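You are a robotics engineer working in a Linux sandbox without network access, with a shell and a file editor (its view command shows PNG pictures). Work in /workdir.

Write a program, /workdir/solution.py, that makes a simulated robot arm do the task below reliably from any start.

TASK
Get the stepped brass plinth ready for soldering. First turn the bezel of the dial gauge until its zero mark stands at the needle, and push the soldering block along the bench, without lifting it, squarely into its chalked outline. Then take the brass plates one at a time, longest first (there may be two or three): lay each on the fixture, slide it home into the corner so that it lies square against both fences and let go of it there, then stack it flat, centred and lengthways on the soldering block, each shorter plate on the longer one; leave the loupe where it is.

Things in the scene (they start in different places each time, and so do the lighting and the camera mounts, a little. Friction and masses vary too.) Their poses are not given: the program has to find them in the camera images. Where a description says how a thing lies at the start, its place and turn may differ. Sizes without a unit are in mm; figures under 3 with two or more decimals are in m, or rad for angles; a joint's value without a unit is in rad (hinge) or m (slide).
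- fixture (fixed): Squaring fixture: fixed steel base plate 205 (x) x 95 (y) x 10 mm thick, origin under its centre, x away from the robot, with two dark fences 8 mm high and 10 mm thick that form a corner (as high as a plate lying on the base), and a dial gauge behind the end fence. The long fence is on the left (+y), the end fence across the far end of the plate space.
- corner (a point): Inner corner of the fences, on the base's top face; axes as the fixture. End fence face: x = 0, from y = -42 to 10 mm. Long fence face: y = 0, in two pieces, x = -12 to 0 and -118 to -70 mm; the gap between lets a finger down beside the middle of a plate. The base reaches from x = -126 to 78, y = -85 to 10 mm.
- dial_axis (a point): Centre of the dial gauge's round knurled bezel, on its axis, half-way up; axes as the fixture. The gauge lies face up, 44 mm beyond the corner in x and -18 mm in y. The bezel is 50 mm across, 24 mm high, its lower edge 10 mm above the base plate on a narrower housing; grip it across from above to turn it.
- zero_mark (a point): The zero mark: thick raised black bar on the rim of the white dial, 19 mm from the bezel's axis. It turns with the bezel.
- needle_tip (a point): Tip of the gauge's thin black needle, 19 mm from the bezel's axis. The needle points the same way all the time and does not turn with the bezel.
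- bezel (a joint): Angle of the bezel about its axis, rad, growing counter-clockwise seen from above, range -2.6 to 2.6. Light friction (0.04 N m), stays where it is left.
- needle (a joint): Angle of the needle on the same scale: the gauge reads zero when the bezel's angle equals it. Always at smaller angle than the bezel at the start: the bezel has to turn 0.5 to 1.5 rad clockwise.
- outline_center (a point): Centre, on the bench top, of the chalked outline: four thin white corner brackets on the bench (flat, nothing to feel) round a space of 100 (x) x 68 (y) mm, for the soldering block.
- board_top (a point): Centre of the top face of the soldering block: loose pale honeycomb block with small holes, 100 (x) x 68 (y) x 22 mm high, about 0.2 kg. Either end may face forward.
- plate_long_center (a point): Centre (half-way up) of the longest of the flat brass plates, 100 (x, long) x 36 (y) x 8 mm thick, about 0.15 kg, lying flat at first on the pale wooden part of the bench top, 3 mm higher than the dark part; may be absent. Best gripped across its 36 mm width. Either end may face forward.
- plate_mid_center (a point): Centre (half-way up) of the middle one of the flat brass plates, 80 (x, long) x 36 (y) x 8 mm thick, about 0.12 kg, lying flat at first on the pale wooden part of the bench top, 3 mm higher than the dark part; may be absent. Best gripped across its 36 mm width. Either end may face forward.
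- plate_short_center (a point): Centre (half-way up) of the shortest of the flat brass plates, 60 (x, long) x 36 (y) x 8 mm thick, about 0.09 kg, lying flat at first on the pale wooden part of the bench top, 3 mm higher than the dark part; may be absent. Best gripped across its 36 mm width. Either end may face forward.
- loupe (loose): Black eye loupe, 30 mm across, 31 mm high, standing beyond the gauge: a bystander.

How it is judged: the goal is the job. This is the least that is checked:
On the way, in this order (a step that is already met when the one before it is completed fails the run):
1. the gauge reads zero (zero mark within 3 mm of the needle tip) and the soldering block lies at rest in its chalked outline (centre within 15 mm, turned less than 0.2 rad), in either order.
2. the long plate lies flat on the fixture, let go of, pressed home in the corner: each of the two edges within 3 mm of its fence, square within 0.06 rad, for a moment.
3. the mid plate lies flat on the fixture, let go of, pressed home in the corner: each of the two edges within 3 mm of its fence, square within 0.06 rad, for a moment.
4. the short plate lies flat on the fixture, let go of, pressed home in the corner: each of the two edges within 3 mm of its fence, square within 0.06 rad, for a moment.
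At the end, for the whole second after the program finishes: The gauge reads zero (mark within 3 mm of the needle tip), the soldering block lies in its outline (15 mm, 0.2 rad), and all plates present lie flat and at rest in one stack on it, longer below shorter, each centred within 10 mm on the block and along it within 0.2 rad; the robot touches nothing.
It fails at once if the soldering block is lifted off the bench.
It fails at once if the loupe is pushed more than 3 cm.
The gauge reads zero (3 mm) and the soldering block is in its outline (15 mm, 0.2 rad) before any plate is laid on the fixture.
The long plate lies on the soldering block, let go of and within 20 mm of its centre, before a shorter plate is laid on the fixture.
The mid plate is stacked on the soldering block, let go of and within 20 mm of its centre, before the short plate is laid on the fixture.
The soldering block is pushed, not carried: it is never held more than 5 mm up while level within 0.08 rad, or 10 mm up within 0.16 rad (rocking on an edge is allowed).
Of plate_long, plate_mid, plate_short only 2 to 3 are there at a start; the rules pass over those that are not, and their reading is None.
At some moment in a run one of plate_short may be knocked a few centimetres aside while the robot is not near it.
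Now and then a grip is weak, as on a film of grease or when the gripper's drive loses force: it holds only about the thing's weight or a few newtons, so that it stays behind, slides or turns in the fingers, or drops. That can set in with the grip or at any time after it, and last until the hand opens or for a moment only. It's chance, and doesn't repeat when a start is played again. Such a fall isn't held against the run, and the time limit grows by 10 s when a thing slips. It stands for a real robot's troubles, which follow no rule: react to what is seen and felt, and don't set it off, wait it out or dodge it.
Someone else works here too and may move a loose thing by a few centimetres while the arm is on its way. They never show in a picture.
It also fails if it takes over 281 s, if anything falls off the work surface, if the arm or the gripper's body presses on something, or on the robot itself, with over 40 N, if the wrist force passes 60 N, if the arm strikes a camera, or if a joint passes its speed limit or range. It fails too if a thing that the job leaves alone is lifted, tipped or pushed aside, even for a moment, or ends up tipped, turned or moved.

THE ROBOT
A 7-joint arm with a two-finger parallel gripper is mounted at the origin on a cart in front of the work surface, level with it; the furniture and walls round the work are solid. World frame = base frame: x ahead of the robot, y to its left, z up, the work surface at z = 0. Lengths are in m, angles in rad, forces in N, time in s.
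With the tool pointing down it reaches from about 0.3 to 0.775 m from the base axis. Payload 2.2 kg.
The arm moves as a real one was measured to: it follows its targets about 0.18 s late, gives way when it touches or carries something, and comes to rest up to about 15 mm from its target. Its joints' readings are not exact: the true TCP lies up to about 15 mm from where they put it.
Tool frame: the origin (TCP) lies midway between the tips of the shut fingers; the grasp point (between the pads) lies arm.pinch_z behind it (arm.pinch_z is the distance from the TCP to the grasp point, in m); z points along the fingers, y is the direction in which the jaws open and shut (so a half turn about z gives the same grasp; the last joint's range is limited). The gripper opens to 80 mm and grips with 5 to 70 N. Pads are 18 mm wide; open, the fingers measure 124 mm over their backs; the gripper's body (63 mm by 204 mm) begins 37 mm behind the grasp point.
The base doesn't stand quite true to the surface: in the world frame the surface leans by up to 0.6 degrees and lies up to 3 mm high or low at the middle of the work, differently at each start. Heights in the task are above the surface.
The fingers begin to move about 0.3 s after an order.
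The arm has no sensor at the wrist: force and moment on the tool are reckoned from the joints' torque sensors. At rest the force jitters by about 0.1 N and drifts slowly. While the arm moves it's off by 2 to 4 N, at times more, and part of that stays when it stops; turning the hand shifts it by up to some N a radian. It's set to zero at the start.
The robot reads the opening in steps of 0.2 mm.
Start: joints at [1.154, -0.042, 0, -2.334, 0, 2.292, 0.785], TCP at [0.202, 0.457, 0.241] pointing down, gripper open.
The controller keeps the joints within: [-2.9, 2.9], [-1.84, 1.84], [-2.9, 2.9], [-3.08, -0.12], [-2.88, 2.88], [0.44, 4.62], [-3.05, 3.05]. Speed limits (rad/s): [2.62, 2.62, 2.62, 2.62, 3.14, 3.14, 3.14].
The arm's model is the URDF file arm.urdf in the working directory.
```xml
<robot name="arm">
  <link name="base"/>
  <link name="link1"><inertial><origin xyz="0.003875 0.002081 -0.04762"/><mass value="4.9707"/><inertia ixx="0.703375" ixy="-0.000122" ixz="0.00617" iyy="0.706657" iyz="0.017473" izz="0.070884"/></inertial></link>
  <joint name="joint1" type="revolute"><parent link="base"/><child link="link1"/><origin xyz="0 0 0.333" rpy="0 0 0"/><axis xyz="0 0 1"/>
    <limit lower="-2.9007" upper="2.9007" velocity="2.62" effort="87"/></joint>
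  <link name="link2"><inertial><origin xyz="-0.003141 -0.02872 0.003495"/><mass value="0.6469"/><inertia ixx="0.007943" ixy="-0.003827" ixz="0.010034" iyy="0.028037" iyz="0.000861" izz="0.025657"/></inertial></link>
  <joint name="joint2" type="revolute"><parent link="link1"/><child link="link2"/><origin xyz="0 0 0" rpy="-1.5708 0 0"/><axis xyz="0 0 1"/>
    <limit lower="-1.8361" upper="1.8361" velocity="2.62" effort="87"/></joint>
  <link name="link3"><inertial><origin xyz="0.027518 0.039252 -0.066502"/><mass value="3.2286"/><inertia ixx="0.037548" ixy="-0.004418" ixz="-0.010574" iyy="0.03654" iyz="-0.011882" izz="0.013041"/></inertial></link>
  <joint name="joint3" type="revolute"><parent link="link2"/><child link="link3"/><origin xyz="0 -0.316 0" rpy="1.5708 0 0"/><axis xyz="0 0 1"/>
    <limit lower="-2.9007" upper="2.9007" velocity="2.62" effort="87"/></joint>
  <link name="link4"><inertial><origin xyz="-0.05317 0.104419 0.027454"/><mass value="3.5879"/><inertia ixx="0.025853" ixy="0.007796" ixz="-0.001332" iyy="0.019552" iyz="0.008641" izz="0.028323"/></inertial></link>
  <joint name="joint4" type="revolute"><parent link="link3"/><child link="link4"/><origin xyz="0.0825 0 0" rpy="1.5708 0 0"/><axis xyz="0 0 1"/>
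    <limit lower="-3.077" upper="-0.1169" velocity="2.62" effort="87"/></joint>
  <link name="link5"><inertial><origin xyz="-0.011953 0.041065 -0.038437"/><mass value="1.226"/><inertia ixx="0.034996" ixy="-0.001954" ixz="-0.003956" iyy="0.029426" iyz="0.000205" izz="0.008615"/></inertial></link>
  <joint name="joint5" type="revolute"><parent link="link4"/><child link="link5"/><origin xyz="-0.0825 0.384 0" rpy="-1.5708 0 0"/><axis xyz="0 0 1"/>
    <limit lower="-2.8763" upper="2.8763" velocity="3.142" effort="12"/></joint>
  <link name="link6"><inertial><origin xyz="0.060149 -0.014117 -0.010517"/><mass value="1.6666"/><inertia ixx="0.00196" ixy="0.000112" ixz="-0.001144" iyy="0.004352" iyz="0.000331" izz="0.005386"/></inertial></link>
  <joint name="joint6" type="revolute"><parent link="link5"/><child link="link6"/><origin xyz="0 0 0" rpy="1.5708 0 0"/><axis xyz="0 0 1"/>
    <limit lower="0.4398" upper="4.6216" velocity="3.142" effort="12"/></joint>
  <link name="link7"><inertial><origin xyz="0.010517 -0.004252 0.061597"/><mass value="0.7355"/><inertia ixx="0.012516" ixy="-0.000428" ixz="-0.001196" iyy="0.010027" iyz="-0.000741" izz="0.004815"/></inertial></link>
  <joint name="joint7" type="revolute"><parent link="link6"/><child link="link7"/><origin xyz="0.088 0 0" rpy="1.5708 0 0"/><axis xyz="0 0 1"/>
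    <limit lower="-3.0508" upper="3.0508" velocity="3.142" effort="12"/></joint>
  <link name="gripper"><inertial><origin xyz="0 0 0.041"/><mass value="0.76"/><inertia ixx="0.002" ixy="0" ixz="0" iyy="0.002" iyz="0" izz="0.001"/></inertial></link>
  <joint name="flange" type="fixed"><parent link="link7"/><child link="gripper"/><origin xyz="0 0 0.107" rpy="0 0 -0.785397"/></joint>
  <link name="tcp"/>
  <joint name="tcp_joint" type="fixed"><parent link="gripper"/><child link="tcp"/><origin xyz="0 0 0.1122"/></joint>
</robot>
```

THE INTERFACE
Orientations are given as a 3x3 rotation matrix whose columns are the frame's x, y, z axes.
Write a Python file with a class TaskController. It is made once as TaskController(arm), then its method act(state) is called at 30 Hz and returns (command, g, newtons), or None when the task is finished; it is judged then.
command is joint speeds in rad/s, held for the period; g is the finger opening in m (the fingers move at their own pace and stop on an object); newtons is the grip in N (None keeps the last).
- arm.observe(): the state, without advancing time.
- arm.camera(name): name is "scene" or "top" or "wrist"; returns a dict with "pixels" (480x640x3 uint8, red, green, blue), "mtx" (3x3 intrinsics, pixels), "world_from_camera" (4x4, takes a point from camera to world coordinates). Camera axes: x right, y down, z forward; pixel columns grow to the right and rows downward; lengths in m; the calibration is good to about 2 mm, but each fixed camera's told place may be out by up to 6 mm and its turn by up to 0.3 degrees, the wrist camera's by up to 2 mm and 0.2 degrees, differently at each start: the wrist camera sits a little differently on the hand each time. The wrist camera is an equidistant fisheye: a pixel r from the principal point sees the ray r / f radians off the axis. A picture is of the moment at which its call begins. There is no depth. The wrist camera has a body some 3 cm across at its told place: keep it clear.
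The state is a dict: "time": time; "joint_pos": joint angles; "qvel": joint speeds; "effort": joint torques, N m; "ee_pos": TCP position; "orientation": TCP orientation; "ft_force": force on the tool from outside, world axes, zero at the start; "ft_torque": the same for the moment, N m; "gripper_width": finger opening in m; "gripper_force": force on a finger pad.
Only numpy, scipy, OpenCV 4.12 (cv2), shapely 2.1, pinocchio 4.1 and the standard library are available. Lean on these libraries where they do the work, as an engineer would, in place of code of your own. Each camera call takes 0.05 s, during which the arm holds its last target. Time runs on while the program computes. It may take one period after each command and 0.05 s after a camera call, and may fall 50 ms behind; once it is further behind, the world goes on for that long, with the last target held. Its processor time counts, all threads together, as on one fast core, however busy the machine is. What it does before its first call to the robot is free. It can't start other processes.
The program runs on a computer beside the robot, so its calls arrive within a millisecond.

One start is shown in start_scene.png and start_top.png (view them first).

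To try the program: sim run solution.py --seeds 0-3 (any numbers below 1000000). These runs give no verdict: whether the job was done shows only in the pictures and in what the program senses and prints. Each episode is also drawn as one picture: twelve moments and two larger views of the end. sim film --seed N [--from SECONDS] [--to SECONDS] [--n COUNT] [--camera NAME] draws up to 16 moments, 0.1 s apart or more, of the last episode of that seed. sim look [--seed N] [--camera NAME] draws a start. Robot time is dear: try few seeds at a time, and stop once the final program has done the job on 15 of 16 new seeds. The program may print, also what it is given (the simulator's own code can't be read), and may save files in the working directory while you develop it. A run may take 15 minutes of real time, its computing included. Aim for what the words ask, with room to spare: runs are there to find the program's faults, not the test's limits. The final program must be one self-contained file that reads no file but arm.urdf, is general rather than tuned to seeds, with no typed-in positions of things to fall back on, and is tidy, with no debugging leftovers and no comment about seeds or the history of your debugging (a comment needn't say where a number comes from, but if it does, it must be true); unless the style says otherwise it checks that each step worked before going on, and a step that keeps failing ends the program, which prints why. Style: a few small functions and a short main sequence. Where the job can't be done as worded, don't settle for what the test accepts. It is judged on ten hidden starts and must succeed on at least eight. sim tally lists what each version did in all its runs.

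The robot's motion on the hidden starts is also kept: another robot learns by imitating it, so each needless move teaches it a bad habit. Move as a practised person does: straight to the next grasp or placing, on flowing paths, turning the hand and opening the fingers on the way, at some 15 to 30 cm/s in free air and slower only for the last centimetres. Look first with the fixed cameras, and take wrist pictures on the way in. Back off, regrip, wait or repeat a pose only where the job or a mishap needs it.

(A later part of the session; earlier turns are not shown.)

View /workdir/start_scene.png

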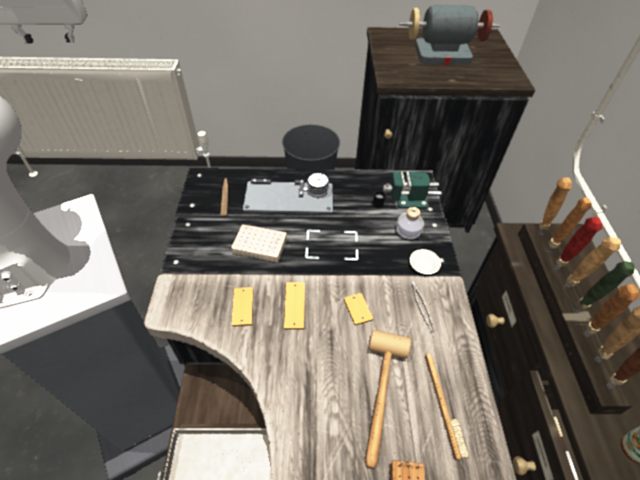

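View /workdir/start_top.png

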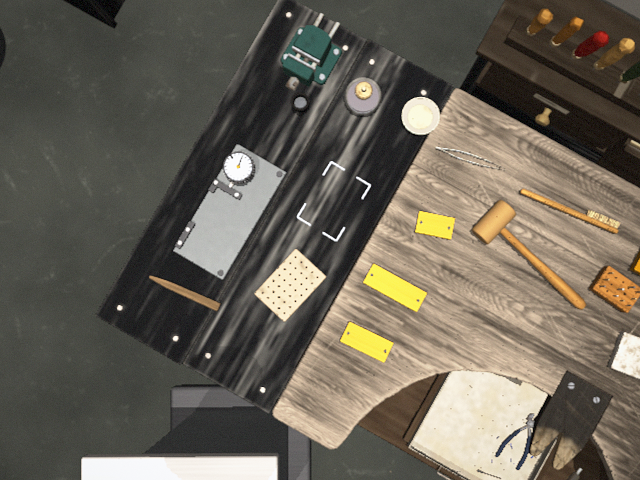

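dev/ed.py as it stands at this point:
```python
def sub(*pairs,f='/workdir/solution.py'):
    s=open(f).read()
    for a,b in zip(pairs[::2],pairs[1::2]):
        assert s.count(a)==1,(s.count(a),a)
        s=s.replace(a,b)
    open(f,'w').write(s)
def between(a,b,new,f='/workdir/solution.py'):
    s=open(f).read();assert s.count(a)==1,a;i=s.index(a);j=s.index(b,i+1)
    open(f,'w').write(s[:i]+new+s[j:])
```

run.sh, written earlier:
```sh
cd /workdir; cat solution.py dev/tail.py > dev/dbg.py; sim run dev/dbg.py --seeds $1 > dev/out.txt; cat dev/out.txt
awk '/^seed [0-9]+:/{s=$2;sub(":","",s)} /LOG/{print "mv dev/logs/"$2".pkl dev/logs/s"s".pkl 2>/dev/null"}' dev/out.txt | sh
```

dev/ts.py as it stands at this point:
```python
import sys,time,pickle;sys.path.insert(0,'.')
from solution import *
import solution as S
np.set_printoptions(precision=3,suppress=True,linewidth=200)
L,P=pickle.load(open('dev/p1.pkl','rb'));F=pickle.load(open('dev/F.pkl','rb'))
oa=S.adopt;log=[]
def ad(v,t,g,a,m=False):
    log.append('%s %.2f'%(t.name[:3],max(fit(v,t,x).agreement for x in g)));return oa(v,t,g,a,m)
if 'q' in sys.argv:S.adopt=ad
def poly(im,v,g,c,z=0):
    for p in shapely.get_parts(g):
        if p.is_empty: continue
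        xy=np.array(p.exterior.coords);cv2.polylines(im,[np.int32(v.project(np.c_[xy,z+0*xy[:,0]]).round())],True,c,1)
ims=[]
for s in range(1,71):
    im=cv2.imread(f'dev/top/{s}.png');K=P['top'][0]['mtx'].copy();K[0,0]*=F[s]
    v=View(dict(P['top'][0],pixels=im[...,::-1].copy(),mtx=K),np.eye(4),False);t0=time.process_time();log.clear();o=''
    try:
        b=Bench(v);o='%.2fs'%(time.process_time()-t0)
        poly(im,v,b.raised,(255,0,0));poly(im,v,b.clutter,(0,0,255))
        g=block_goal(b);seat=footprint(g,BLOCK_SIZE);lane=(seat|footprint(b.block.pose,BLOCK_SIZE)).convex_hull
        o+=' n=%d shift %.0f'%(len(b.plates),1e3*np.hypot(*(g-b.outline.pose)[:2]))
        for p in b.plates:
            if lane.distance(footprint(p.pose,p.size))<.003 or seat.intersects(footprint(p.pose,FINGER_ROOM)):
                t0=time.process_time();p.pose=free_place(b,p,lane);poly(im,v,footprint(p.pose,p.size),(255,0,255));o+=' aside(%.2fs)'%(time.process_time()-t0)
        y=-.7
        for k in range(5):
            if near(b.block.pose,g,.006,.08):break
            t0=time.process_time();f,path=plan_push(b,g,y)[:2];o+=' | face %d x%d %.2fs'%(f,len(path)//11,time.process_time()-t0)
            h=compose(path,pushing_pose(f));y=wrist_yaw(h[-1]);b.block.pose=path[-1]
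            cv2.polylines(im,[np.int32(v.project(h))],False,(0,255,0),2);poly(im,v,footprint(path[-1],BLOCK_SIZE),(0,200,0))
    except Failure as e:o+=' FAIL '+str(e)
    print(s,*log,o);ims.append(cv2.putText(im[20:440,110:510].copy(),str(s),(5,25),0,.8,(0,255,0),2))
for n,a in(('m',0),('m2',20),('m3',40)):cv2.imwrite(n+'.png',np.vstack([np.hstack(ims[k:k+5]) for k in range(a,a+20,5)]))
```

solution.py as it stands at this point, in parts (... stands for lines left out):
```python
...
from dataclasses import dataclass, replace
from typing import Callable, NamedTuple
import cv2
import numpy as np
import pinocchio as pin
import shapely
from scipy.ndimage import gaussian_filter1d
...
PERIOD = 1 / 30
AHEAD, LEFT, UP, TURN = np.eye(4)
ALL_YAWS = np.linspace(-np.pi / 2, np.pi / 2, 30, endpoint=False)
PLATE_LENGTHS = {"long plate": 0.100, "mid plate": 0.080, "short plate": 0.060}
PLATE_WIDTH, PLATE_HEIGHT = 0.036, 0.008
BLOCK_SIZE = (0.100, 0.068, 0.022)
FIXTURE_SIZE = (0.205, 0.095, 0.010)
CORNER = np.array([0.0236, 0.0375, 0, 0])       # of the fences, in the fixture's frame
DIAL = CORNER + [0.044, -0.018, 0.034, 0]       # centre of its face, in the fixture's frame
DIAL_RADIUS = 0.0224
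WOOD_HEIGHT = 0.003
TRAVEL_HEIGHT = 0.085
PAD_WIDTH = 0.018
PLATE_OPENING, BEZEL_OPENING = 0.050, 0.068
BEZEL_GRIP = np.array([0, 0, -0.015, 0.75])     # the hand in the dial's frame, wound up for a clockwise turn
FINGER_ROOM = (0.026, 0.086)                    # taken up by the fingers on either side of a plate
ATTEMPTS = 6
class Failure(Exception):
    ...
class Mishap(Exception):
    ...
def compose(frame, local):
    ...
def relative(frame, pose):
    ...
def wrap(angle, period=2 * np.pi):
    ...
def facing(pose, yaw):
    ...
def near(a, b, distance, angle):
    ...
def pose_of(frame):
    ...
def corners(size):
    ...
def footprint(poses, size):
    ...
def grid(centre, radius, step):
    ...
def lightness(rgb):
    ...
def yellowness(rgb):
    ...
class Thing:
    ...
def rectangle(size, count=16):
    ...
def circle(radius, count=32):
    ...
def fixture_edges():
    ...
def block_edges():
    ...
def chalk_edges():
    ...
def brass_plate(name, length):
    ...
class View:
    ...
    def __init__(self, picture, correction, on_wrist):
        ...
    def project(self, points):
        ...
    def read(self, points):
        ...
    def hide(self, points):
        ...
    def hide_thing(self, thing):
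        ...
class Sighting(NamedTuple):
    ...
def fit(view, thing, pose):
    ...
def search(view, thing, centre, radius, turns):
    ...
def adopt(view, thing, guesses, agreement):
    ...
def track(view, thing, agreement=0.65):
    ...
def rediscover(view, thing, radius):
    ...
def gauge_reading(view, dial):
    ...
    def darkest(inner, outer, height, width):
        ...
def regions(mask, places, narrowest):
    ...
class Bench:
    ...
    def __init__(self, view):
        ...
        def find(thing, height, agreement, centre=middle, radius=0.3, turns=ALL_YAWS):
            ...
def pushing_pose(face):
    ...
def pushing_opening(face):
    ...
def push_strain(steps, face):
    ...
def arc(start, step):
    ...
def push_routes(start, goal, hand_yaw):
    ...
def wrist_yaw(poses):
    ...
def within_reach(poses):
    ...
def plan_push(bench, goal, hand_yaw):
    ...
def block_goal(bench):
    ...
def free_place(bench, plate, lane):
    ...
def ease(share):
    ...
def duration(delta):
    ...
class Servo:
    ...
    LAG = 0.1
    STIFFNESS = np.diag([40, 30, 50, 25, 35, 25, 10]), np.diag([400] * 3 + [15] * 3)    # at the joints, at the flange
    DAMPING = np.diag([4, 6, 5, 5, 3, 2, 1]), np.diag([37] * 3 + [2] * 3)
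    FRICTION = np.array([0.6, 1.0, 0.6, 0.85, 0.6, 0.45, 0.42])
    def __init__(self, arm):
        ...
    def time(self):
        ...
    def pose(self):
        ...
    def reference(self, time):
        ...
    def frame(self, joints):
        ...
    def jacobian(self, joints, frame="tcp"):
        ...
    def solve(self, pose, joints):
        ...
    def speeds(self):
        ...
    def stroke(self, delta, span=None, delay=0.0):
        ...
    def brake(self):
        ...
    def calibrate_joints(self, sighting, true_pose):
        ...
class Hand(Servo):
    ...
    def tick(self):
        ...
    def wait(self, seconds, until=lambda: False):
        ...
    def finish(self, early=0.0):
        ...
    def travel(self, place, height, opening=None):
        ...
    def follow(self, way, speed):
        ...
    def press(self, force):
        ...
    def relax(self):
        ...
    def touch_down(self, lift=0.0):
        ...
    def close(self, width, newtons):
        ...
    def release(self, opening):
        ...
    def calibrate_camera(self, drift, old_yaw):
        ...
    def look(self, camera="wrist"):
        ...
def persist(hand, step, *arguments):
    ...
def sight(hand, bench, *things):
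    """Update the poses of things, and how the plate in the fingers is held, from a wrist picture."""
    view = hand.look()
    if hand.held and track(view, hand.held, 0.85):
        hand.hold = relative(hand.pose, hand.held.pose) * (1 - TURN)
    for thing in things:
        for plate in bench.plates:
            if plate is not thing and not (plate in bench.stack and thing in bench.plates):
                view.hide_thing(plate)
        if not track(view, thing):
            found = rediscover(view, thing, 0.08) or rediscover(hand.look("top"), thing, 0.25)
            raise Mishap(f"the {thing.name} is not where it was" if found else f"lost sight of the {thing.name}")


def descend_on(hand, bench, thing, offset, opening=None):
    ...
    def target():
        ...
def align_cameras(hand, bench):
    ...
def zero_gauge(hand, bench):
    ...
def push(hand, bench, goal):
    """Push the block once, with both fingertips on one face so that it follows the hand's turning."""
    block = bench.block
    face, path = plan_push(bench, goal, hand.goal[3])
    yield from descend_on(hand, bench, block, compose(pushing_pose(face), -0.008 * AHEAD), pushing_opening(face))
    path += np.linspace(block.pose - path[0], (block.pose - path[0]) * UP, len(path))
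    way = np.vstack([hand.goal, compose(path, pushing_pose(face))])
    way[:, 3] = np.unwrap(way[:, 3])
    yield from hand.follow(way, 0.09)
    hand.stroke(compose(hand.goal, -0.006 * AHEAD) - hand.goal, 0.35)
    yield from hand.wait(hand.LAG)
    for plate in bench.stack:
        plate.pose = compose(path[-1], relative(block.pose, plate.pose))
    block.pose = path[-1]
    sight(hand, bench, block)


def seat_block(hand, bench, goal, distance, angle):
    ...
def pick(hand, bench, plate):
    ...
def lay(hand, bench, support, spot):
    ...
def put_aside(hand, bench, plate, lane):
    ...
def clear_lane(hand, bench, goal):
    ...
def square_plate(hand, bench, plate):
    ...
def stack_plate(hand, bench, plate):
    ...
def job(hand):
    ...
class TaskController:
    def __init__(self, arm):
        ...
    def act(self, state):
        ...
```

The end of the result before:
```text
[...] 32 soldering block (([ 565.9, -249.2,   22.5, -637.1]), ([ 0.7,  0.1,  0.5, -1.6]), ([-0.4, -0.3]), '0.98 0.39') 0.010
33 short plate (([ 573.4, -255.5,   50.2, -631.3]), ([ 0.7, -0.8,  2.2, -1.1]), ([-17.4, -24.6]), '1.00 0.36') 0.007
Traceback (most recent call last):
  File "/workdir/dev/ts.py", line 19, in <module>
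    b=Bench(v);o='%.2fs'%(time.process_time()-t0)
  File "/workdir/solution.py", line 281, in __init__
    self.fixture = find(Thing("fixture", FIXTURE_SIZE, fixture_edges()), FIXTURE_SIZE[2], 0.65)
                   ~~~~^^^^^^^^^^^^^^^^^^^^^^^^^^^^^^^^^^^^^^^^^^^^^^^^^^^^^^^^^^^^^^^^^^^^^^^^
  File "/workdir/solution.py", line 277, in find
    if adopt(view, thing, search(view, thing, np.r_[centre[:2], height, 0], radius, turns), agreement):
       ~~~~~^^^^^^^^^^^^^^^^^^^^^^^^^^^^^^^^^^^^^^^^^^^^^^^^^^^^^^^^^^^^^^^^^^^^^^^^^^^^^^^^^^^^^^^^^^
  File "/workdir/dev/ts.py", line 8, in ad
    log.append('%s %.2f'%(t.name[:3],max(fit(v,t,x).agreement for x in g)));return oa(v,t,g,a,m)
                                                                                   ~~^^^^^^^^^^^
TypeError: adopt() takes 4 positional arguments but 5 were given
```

```bash
cd /workdir/dev && python3 - <<'E'
from ed import *
sub('hand.held, 0.85','hand.held, 0.92','compose(hand.goal, -0.006 * AHEAD) - hand.goal, 0.35','compose(hand.goal, -0.008 * AHEAD) - hand.goal, 0.35')
sub('a,m=False)','a)','oa(v,t,g,a,m)','oa(v,t,g,a)',f='ts.py')
E
cd ..; OMP_NUM_THREADS=1 python3 dev/ts.py q | awk '{print $1,$3,$5,$7,$9,$11,$13,$15, /FAIL/?"FAIL":""}' | paste - - -;  sh dev/run.sh 8; sh dev/run.sh 12; sh dev/run.sh 21;  python3 dev/show.py 8,12,21 res
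```

```text
1 1.00 1.00 1.00 1.00 1.00 1.00 1.00 	2 0.93 1.00 1.00 1.00 0.56 1.00 1.00 	3 0.98 1.00 0.62 1.00 1.00 1.00 1.00 FAIL
4 0.94 1.00 1.00 1.00 1.00 1.00 0.88 	5 0.98 1.00 1.00 1.00 1.00 0.97 1.00 	6 1.00 0.99 1.00 0.76 1.00 1.00 1.00 
7 1.00 0.99 1.00 1.00 1.00 1.00 0.97 	8 0.94 1.00 1.00 1.00 1.00 1.00 1.00 	9 0.97 1.00 1.00 1.00 0.55 1.00 1.00 
10 1.00 1.00 1.00 1.00 0.55 1.00 1.00 	11 0.92 1.00 1.00 1.00 1.00 0.97 1.00 	12 0.99 1.00 1.00 1.00 1.00 1.00 1.00 
13 1.00 1.00 1.00 1.00 1.00 1.00 1.00 	14 0.95 1.00 0.65 1.00 1.00 1.00 1.00 	15 0.99 1.00 1.00 0.62 1.00 1.00 0.88 
16 0.98 1.00 1.00 1.00 1.00 1.00 1.00 	17 1.00 0.99 0.62 1.00 1.00 1.00 1.00 	18 0.97 1.00 1.00 1.00 1.00 1.00 1.00 
19 1.00 1.00 1.00 0.62 1.00 1.00 1.00 	20 0.98 1.00 1.00 1.00 1.00 1.00 1.00 	21 0.98 1.00 1.00 1.00 1.00 1.00 1.00 
22 0.96 1.00 1.00 1.00 1.00 1.00 0.94 	23 0.93 1.00 1.00 0.62 1.00 1.00 1.00 	24 0.98 0.99 1.00 1.00 0.56 1.00 0.91 
25 0.99 1.00 1.00 1.00 0.55 1.00 0.91 	26 0.94 1.00 1.00 1.00 1.00 1.00 1.00 	27 1.00 1.00 1.00 1.00 1.00 1.00 1.00 
28 0.97 0.99 1.00 1.00 1.00 1.00 1.00 	29 0.96 1.00 1.00 1.00 1.00 1.00 0.84 	30 0.96 1.00 1.00 1.00 0.55 1.00 1.00 
31 0.94 1.00 1.00 1.00 1.00 1.00 1.00 	32 1.00 1.00 0.64 1.00 1.00 1.00 0.88 	33 0.95 1.00 1.00 1.00 0.56 1.00 1.00 
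34 1.00 1.00 1.00 1.00 1.00 1.00 0.94 	35 0.96 1.00 1.00 1.00 0.56 1.00 1.00 	36 0.95 1.00 1.00 0.62 1.00 1.00 0.94 
37 0.99 0.99 1.00 0.71 1.00 1.00 1.00 	38 0.98 1.00 0.62 1.00 1.00 1.00 1.00 	39 0.99 0.99 0.65 1.00 1.00 1.00 1.00 
40 0.97 1.00 0.94 0.99 0.56 1.00 1.00 	41 0.97 1.00 0.62 1.00 1.00 1.00 1.00 	42 0.87 1.00 1.00 1.00 1.00 1.00 1.00 
43 1.00 1.00 0.62 1.00 1.00 1.00 1.00 	44 0.95 1.00 1.00 0.61 1.00 1.00 1.00 	45 0.87 1.00 1.00 1.00 1.00 1.00 1.00 
46 0.96 0.99 1.00 0.62 1.00 1.00 1.00 	47 0.98 1.00 1.00 1.00 1.00 1.00 0.91 	48 0.89 1.00 1.00 1.00 0.56 1.00 1.00 
49 0.94 0.98 1.00 1.00 1.00 1.00 1.00 	50 0.97 1.00 1.00 1.00 1.00 1.00 1.00 	51 0.93 1.00 1.00 1.00 0.56 1.00 0.84 
52 0.98 1.00 1.00 0.65 1.00 0.95 1.00 	53 0.99 0.99 0.74 1.00 1.00 1.00 1.00 	54 0.95 0.99 0.68 1.00 1.00 1.00 0.94 
55 0.92 0.99 1.00 1.00 1.00 1.00 0.94 	56 0.88 1.00 1.00 1.00 1.00 1.00 1.00 	57 0.97 0.98 0.71 1.00 1.00 1.00 1.00 
58 0.99 0.99 1.00 0.62 1.00 1.00 1.00 	59 0.93 1.00 1.00 1.00 0.56 1.00 1.00 	60 0.95 1.00 1.00 1.00 1.00 1.00 1.00 
61 0.96 1.00 0.62 1.00 1.00 1.00 1.00 	62 0.98 1.00 1.00 1.00 0.56 1.00 1.00 	63 0.95 0.99 1.00 0.75 1.00 1.00 1.00 
64 0.94 1.00 1.00 1.00 1.00 1.00 1.00 	65 0.95 1.00 0.65 1.00 1.00 1.00 1.00 	66 0.98 1.00 1.00 1.00 1.00 1.00 1.00 
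67 0.95 1.00 1.00 1.00 1.00 1.00 1.00 	68 0.92 1.00 1.00 1.00 1.00 0.98 1.00 	69 0.98 0.97 1.00 1.00 1.00 1.00 1.00 
70 0.82 1.00 1.00 1.00 1.00 1.00 1.00 		
seed 8: ran (51.67 s, 0.63 s of it while the program computed)
  peaks (forces smoothed over 0.04 s; joint_speed as a share of its limit): {'wrist_N': 14.69, 'joint_speed': 0.6}; upsets: ['solder_board was moved 16 mm at 3.7 s', 'plate_short knocked at 27.9 s']
  printed:
    39.5 s: the short plate is not where it was
    LOG bd5222cc
seed 8 drawn, picture: /workdir/pics/film_6_8.png
1 run
seed 12: ran (55.29 s, 0.59 s of it while the program computed)
  peaks (forces smoothed over 0.04 s; joint_speed as a share of its limit): {'wrist_N': 14.04, 'joint_speed': 0.58}; upsets: ['plate_short knocked at 11.3 s']
  printed:
    42.7 s: the short plate is not where it was
    LOG bd5222cc
seed 12 drawn, picture: /workdir/pics/film_7_12.png
1 run
seed 21: ran (59.8 s, 0.78 s of it while the program computed)
  peaks (forces smoothed over 0.04 s; joint_speed as a share of its limit): {'wrist_N': 15.54, 'joint_speed': 0.62}; upsets: ['plate_short knocked at 38.2 s']
  printed:
    46.7 s: the short plate is not where it was
    LOG bd5222cc
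seed 21 drawn, picture: /workdir/pics/film_8_21.png
1 run
== seed 8
4.17 gauge 2 0.733
6.35 gauge 3 0.017
6.93 gauge 4 0.017
6.93 RES mount (-3.1-1.5j)
10.62 RES block [ -8.5  46.7  22.8 171.9]
14.73 RES block [-0.4 -0.8 22.9  1.9]
22.48 RES home [-0.7 -0.2 -0.8 -3.9]
24.47   #16 W soldering block ok  [ 554.9 -257.7   22.6 -522.2] d [ 0.6  3.1 -0.3  4.8] slope [ 1.7 -0.4] 0.76 0.62 n2
26.33 RES stack [ 0.0 -0.6  6.9 -1.5]
34.72 RES home [-1.6 -0.0 -1.3 -4.2]
36.67   #24 W mid plate       NO  [ 558.9 -225.4   90.1 -533.7] d [  1.2   2.8  -0.0 -17.0] slope [ 4.7 13.0] 0.76 0.21 n2
36.67   #24 W soldering block ok  [ 555.0 -257.8   23.2 -520.2] d [ 0.1 -0.9  0.1  8.7] slope [ 1.2 -0.3] 0.70 0.58 n2
36.92   #25 W mid plate       NO  [ 559.2 -259.5   97.0 -535.3] d [ 4.6 -5.2  9.2 -9.1] slope [48.2 15.6] 0.65 0.21 n2
38.27 RES stack [ 2.7 -0.8 21.2  0.2]
39.45 !! the short plate is not where it was
39.45 RES home [ 131.6 -317.6   -8.0  735.0]
46.03 RES home [-0.3 -0.3 -1.5 -0.5]
47.98   #33 W short plate     NO  [ 559.3 -227.5   89.8 -539.2] d [  0.9   2.8  -0.4 -22.1] slope [15.2 15.2] 0.81 0.20 n2
47.98   #33 W soldering block ok  [ 554.9 -257.6   22.8 -523.4] d [ 0.1 -0.7  0.5  5.3] slope [ 1.2 -0.6] 0.66 0.56 n2
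48.20   #34 W short plate     NO  [ 555.8 -251.0   89.2 -536.3] d [ 0.9  2.5 -0.3 -8.9] slope [16.0 21.7] 0.75 0.20 n2
49.52 RES stack [ 2.9 -0.9 29.8  1.9]
== seed 12
4.16 gauge 2 0.934
6.51 gauge 3 0.035
7.09 gauge 4 0.026
7.09 RES mount (-2.2-0.1j)
18.19 RES block [-1.3 -0.9 22.3 -0.8]
26.14 RES home [-0.9 -0.1 -1.0 -1.5]
29.89 RES stack [-0.4 -0.7  7.7 -1.0]
37.58 RES home [-0.7 -0.2 -1.6 -0.2]
39.59   #24 W mid plate       NO  [ 567.6 -232.7   92.7 -467.4] d [ 0.6 -0.7  1.6  5.1] slope [12.7  3.3] 0.76 0.21 n2
39.88   #25 W mid plate       NO  [ 564.3 -262.7   93.2 -450.0] d [ 2.2 -4.2  6.7 -0.0] slope [ 30.9 -12.4] 0.78 0.23 n2
41.19 RES stack [ 0.8 -1.0 17.6 -1.3]
42.71 !! the short plate is not where it was
42.71 RES home [ -62.6 -375.7   -9.1  267.2]
49.66 RES home [-0.2 -0.2 -1.3 -4.0]
51.67   #33 W short plate     NO  [ 567.9 -234.5   92.1 -482.5] d [  0.2   0.4   0.4 -13.0] slope [11.8  3.5] 0.73 0.19 n2
51.92   #34 W short plate     NO  [ 565.0 -262.6   96.0 -458.2] d [ 2.8 -4.6  7.0 -7.7] slope [31.1 -2.5] 0.67 0.19 n2
53.14 RES stack [ 1.4 -1.3 27.7 -1.8]
== seed 21
4.30 gauge 2 1.117
6.78 gauge 3 0.035
7.37 gauge 4 0.035
7.37 RES mount (-1.2-0.9j)
16.98 RES block [   98.5   -71.5    23.1 -1024.6]
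22.33 RES block [ 0.2  0.3 23.0 -0.5]
30.15 RES home [-1.2 -0.0 -0.1 -3.2]
33.73 RES stack [-0.5 -0.7  7.3 -1.8]
41.55 RES home [-0.8 -0.2 -0.9 -1.7]
43.50   #27 W mid plate       NO  [ 570.8 -228.9   91.6 -517.5] d [ 0.9  0.2  1.0 -3.5] slope [18.8  7.5] 0.76 0.21 n2
43.78   #28 W mid plate       NO  [ 562.8 -261.4   94.0 -484.0] d [ 2.6 -4.5  7.6  6.4] slope [ 35.5 -19.5] 0.82 0.21 n2
45.03 RES stack [ 1.5 -1.0 19.6 -0.4]
46.72   #30 W short plate     NO  [ 370.4 -363.0   11.5  892.3] d [ -0.2 -10.0   0.5 -23.1] slope [-2.2 10.9] 0.23 0.80 n2
46.72 !! the short plate is not where it was
46.72 RES home [ -34.9 -444.2   -4.8 1559.0]
53.97 RES home [-0.4 -0.1 -0.8 -1.6]
55.92   #36 W short plate     NO  [ 571.9 -230.1   90.5 -560.3] d [  0.9   1.7   0.1 -47.0] slope [5.1 6.3] 0.69 0.20 n2
56.17   #37 W short plate     NO  [ 563.5 -261.4   96.8 -486.9] d [ 3.0 -5.1  8.3  5.2] slope [35.9  2.7] 0.62 0.20 n2
57.65 RES stack [ 1.6 -1.1 28.2  1.3]
```

```bash
cd /workdir; python3 dev/show.py 8 p 4 10 16 17 26 27 33 34 35; python3 dev/show.py 8 ev 7 15;python3 dev/show.py 8 ev 39 41; cat > dev/ends.py <<'E'
import sys,glob,cv2,numpy as np,os
I=[]
for s in sys.argv[1:]:
    f=max(glob.glob(f'/workdir/pics/film_*_{s}.png'),key=os.path.getmtime);a=cv2.imread(f)[675:]
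    I.append(cv2.putText(np.hstack([a[60:400,0:420],a[60:400,720:960]]),s,(5,30),0,1,(0,255,0),2))
while len(I)%3:I.append(0*I[0])
cv2.imwrite('/workdir/m2.png',np.vstack([np.hstack(I[k:k+3]) for k in range(0,len(I),3)]))
E
python3 dev/ends.py 8 12 21
```

View /workdir/m.png

View /workdir/m2.png

```text
== seed 8
8.28   #5 W soldering block ok  [ 542.5 -183.7   22.2 -442.5] d [ 8.3 13.4  0.2 -1.8] slope [0.7 0.3] 0.85 1.00 n2
8.63   #6 W soldering block ok  [ 542.7 -182.8   20.8 -444.8] d [ 0.2  0.8 -1.4 -2.3] slope [0.4 0.1] 1.00 0.85 n2
10.62   #7 W soldering block ok  [ 571.2 -215.7   22.8 -357.0] d [0.5 0.2 2.1 1.2] slope [ 1.0 -0.9] 1.00 0.67 n2
10.62 RES block [ -8.5  46.7  22.8 171.9]
10.62 >> push
10.62 plan 3 [ 571.2 -215.7   22.8 -357.0] [ 555.0 -260.3   22.0 -528.9] goal [ 555.0 -260.3   22.0 -528.9]
12.47   #8 W soldering block ok  [ 571.7 -219.9   21.8 -359.7] d [ 0.5 -4.2 -1.1 -2.7] slope [-0.6 -0.3] 0.93 1.00 n2
12.85   #9 W soldering block ok  [ 571.5 -220.2   21.2 -357.9] d [-0.2 -0.2 -0.5  1.8] slope [-0.1 -0.2] 1.00 1.00 n2
14.73   #10 W soldering block ok  [ 554.3 -260.8   22.9 -527.1] d [-0.7 -0.5  2.5  1.9] slope [-0.3  0.7] 1.00 0.86 n2
14.73 RES block [-0.4 -0.8 22.9  1.9]
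14.73 >> square_plate long plate
== seed 8
39.45   #27 W short plate     ok  [ 575.7 -397.2   11.2  295.6] d [14.0 24.9  0.2 -4.0] slope [-9.1 -1.2] 0.98 0.80 n2
39.45 !! the short plate is not where it was
39.45 RES home [ 131.6 -317.6   -8.0  735.0]
39.45 >> square_plate short plate
39.80   #28 W short plate     ok  [ 575.0 -396.0   10.3  298.7] d [-0.7  1.3 -0.9  3.1] slope [-17.8   0.2] 1.00 0.80 n2
40.18   #29 W short plate     ok  [ 574.9 -396.4   10.7  294.3] d [-0.1 -0.5  0.5 -4.4] slope [-9.9 -1.2] 1.00 0.80 n2
```

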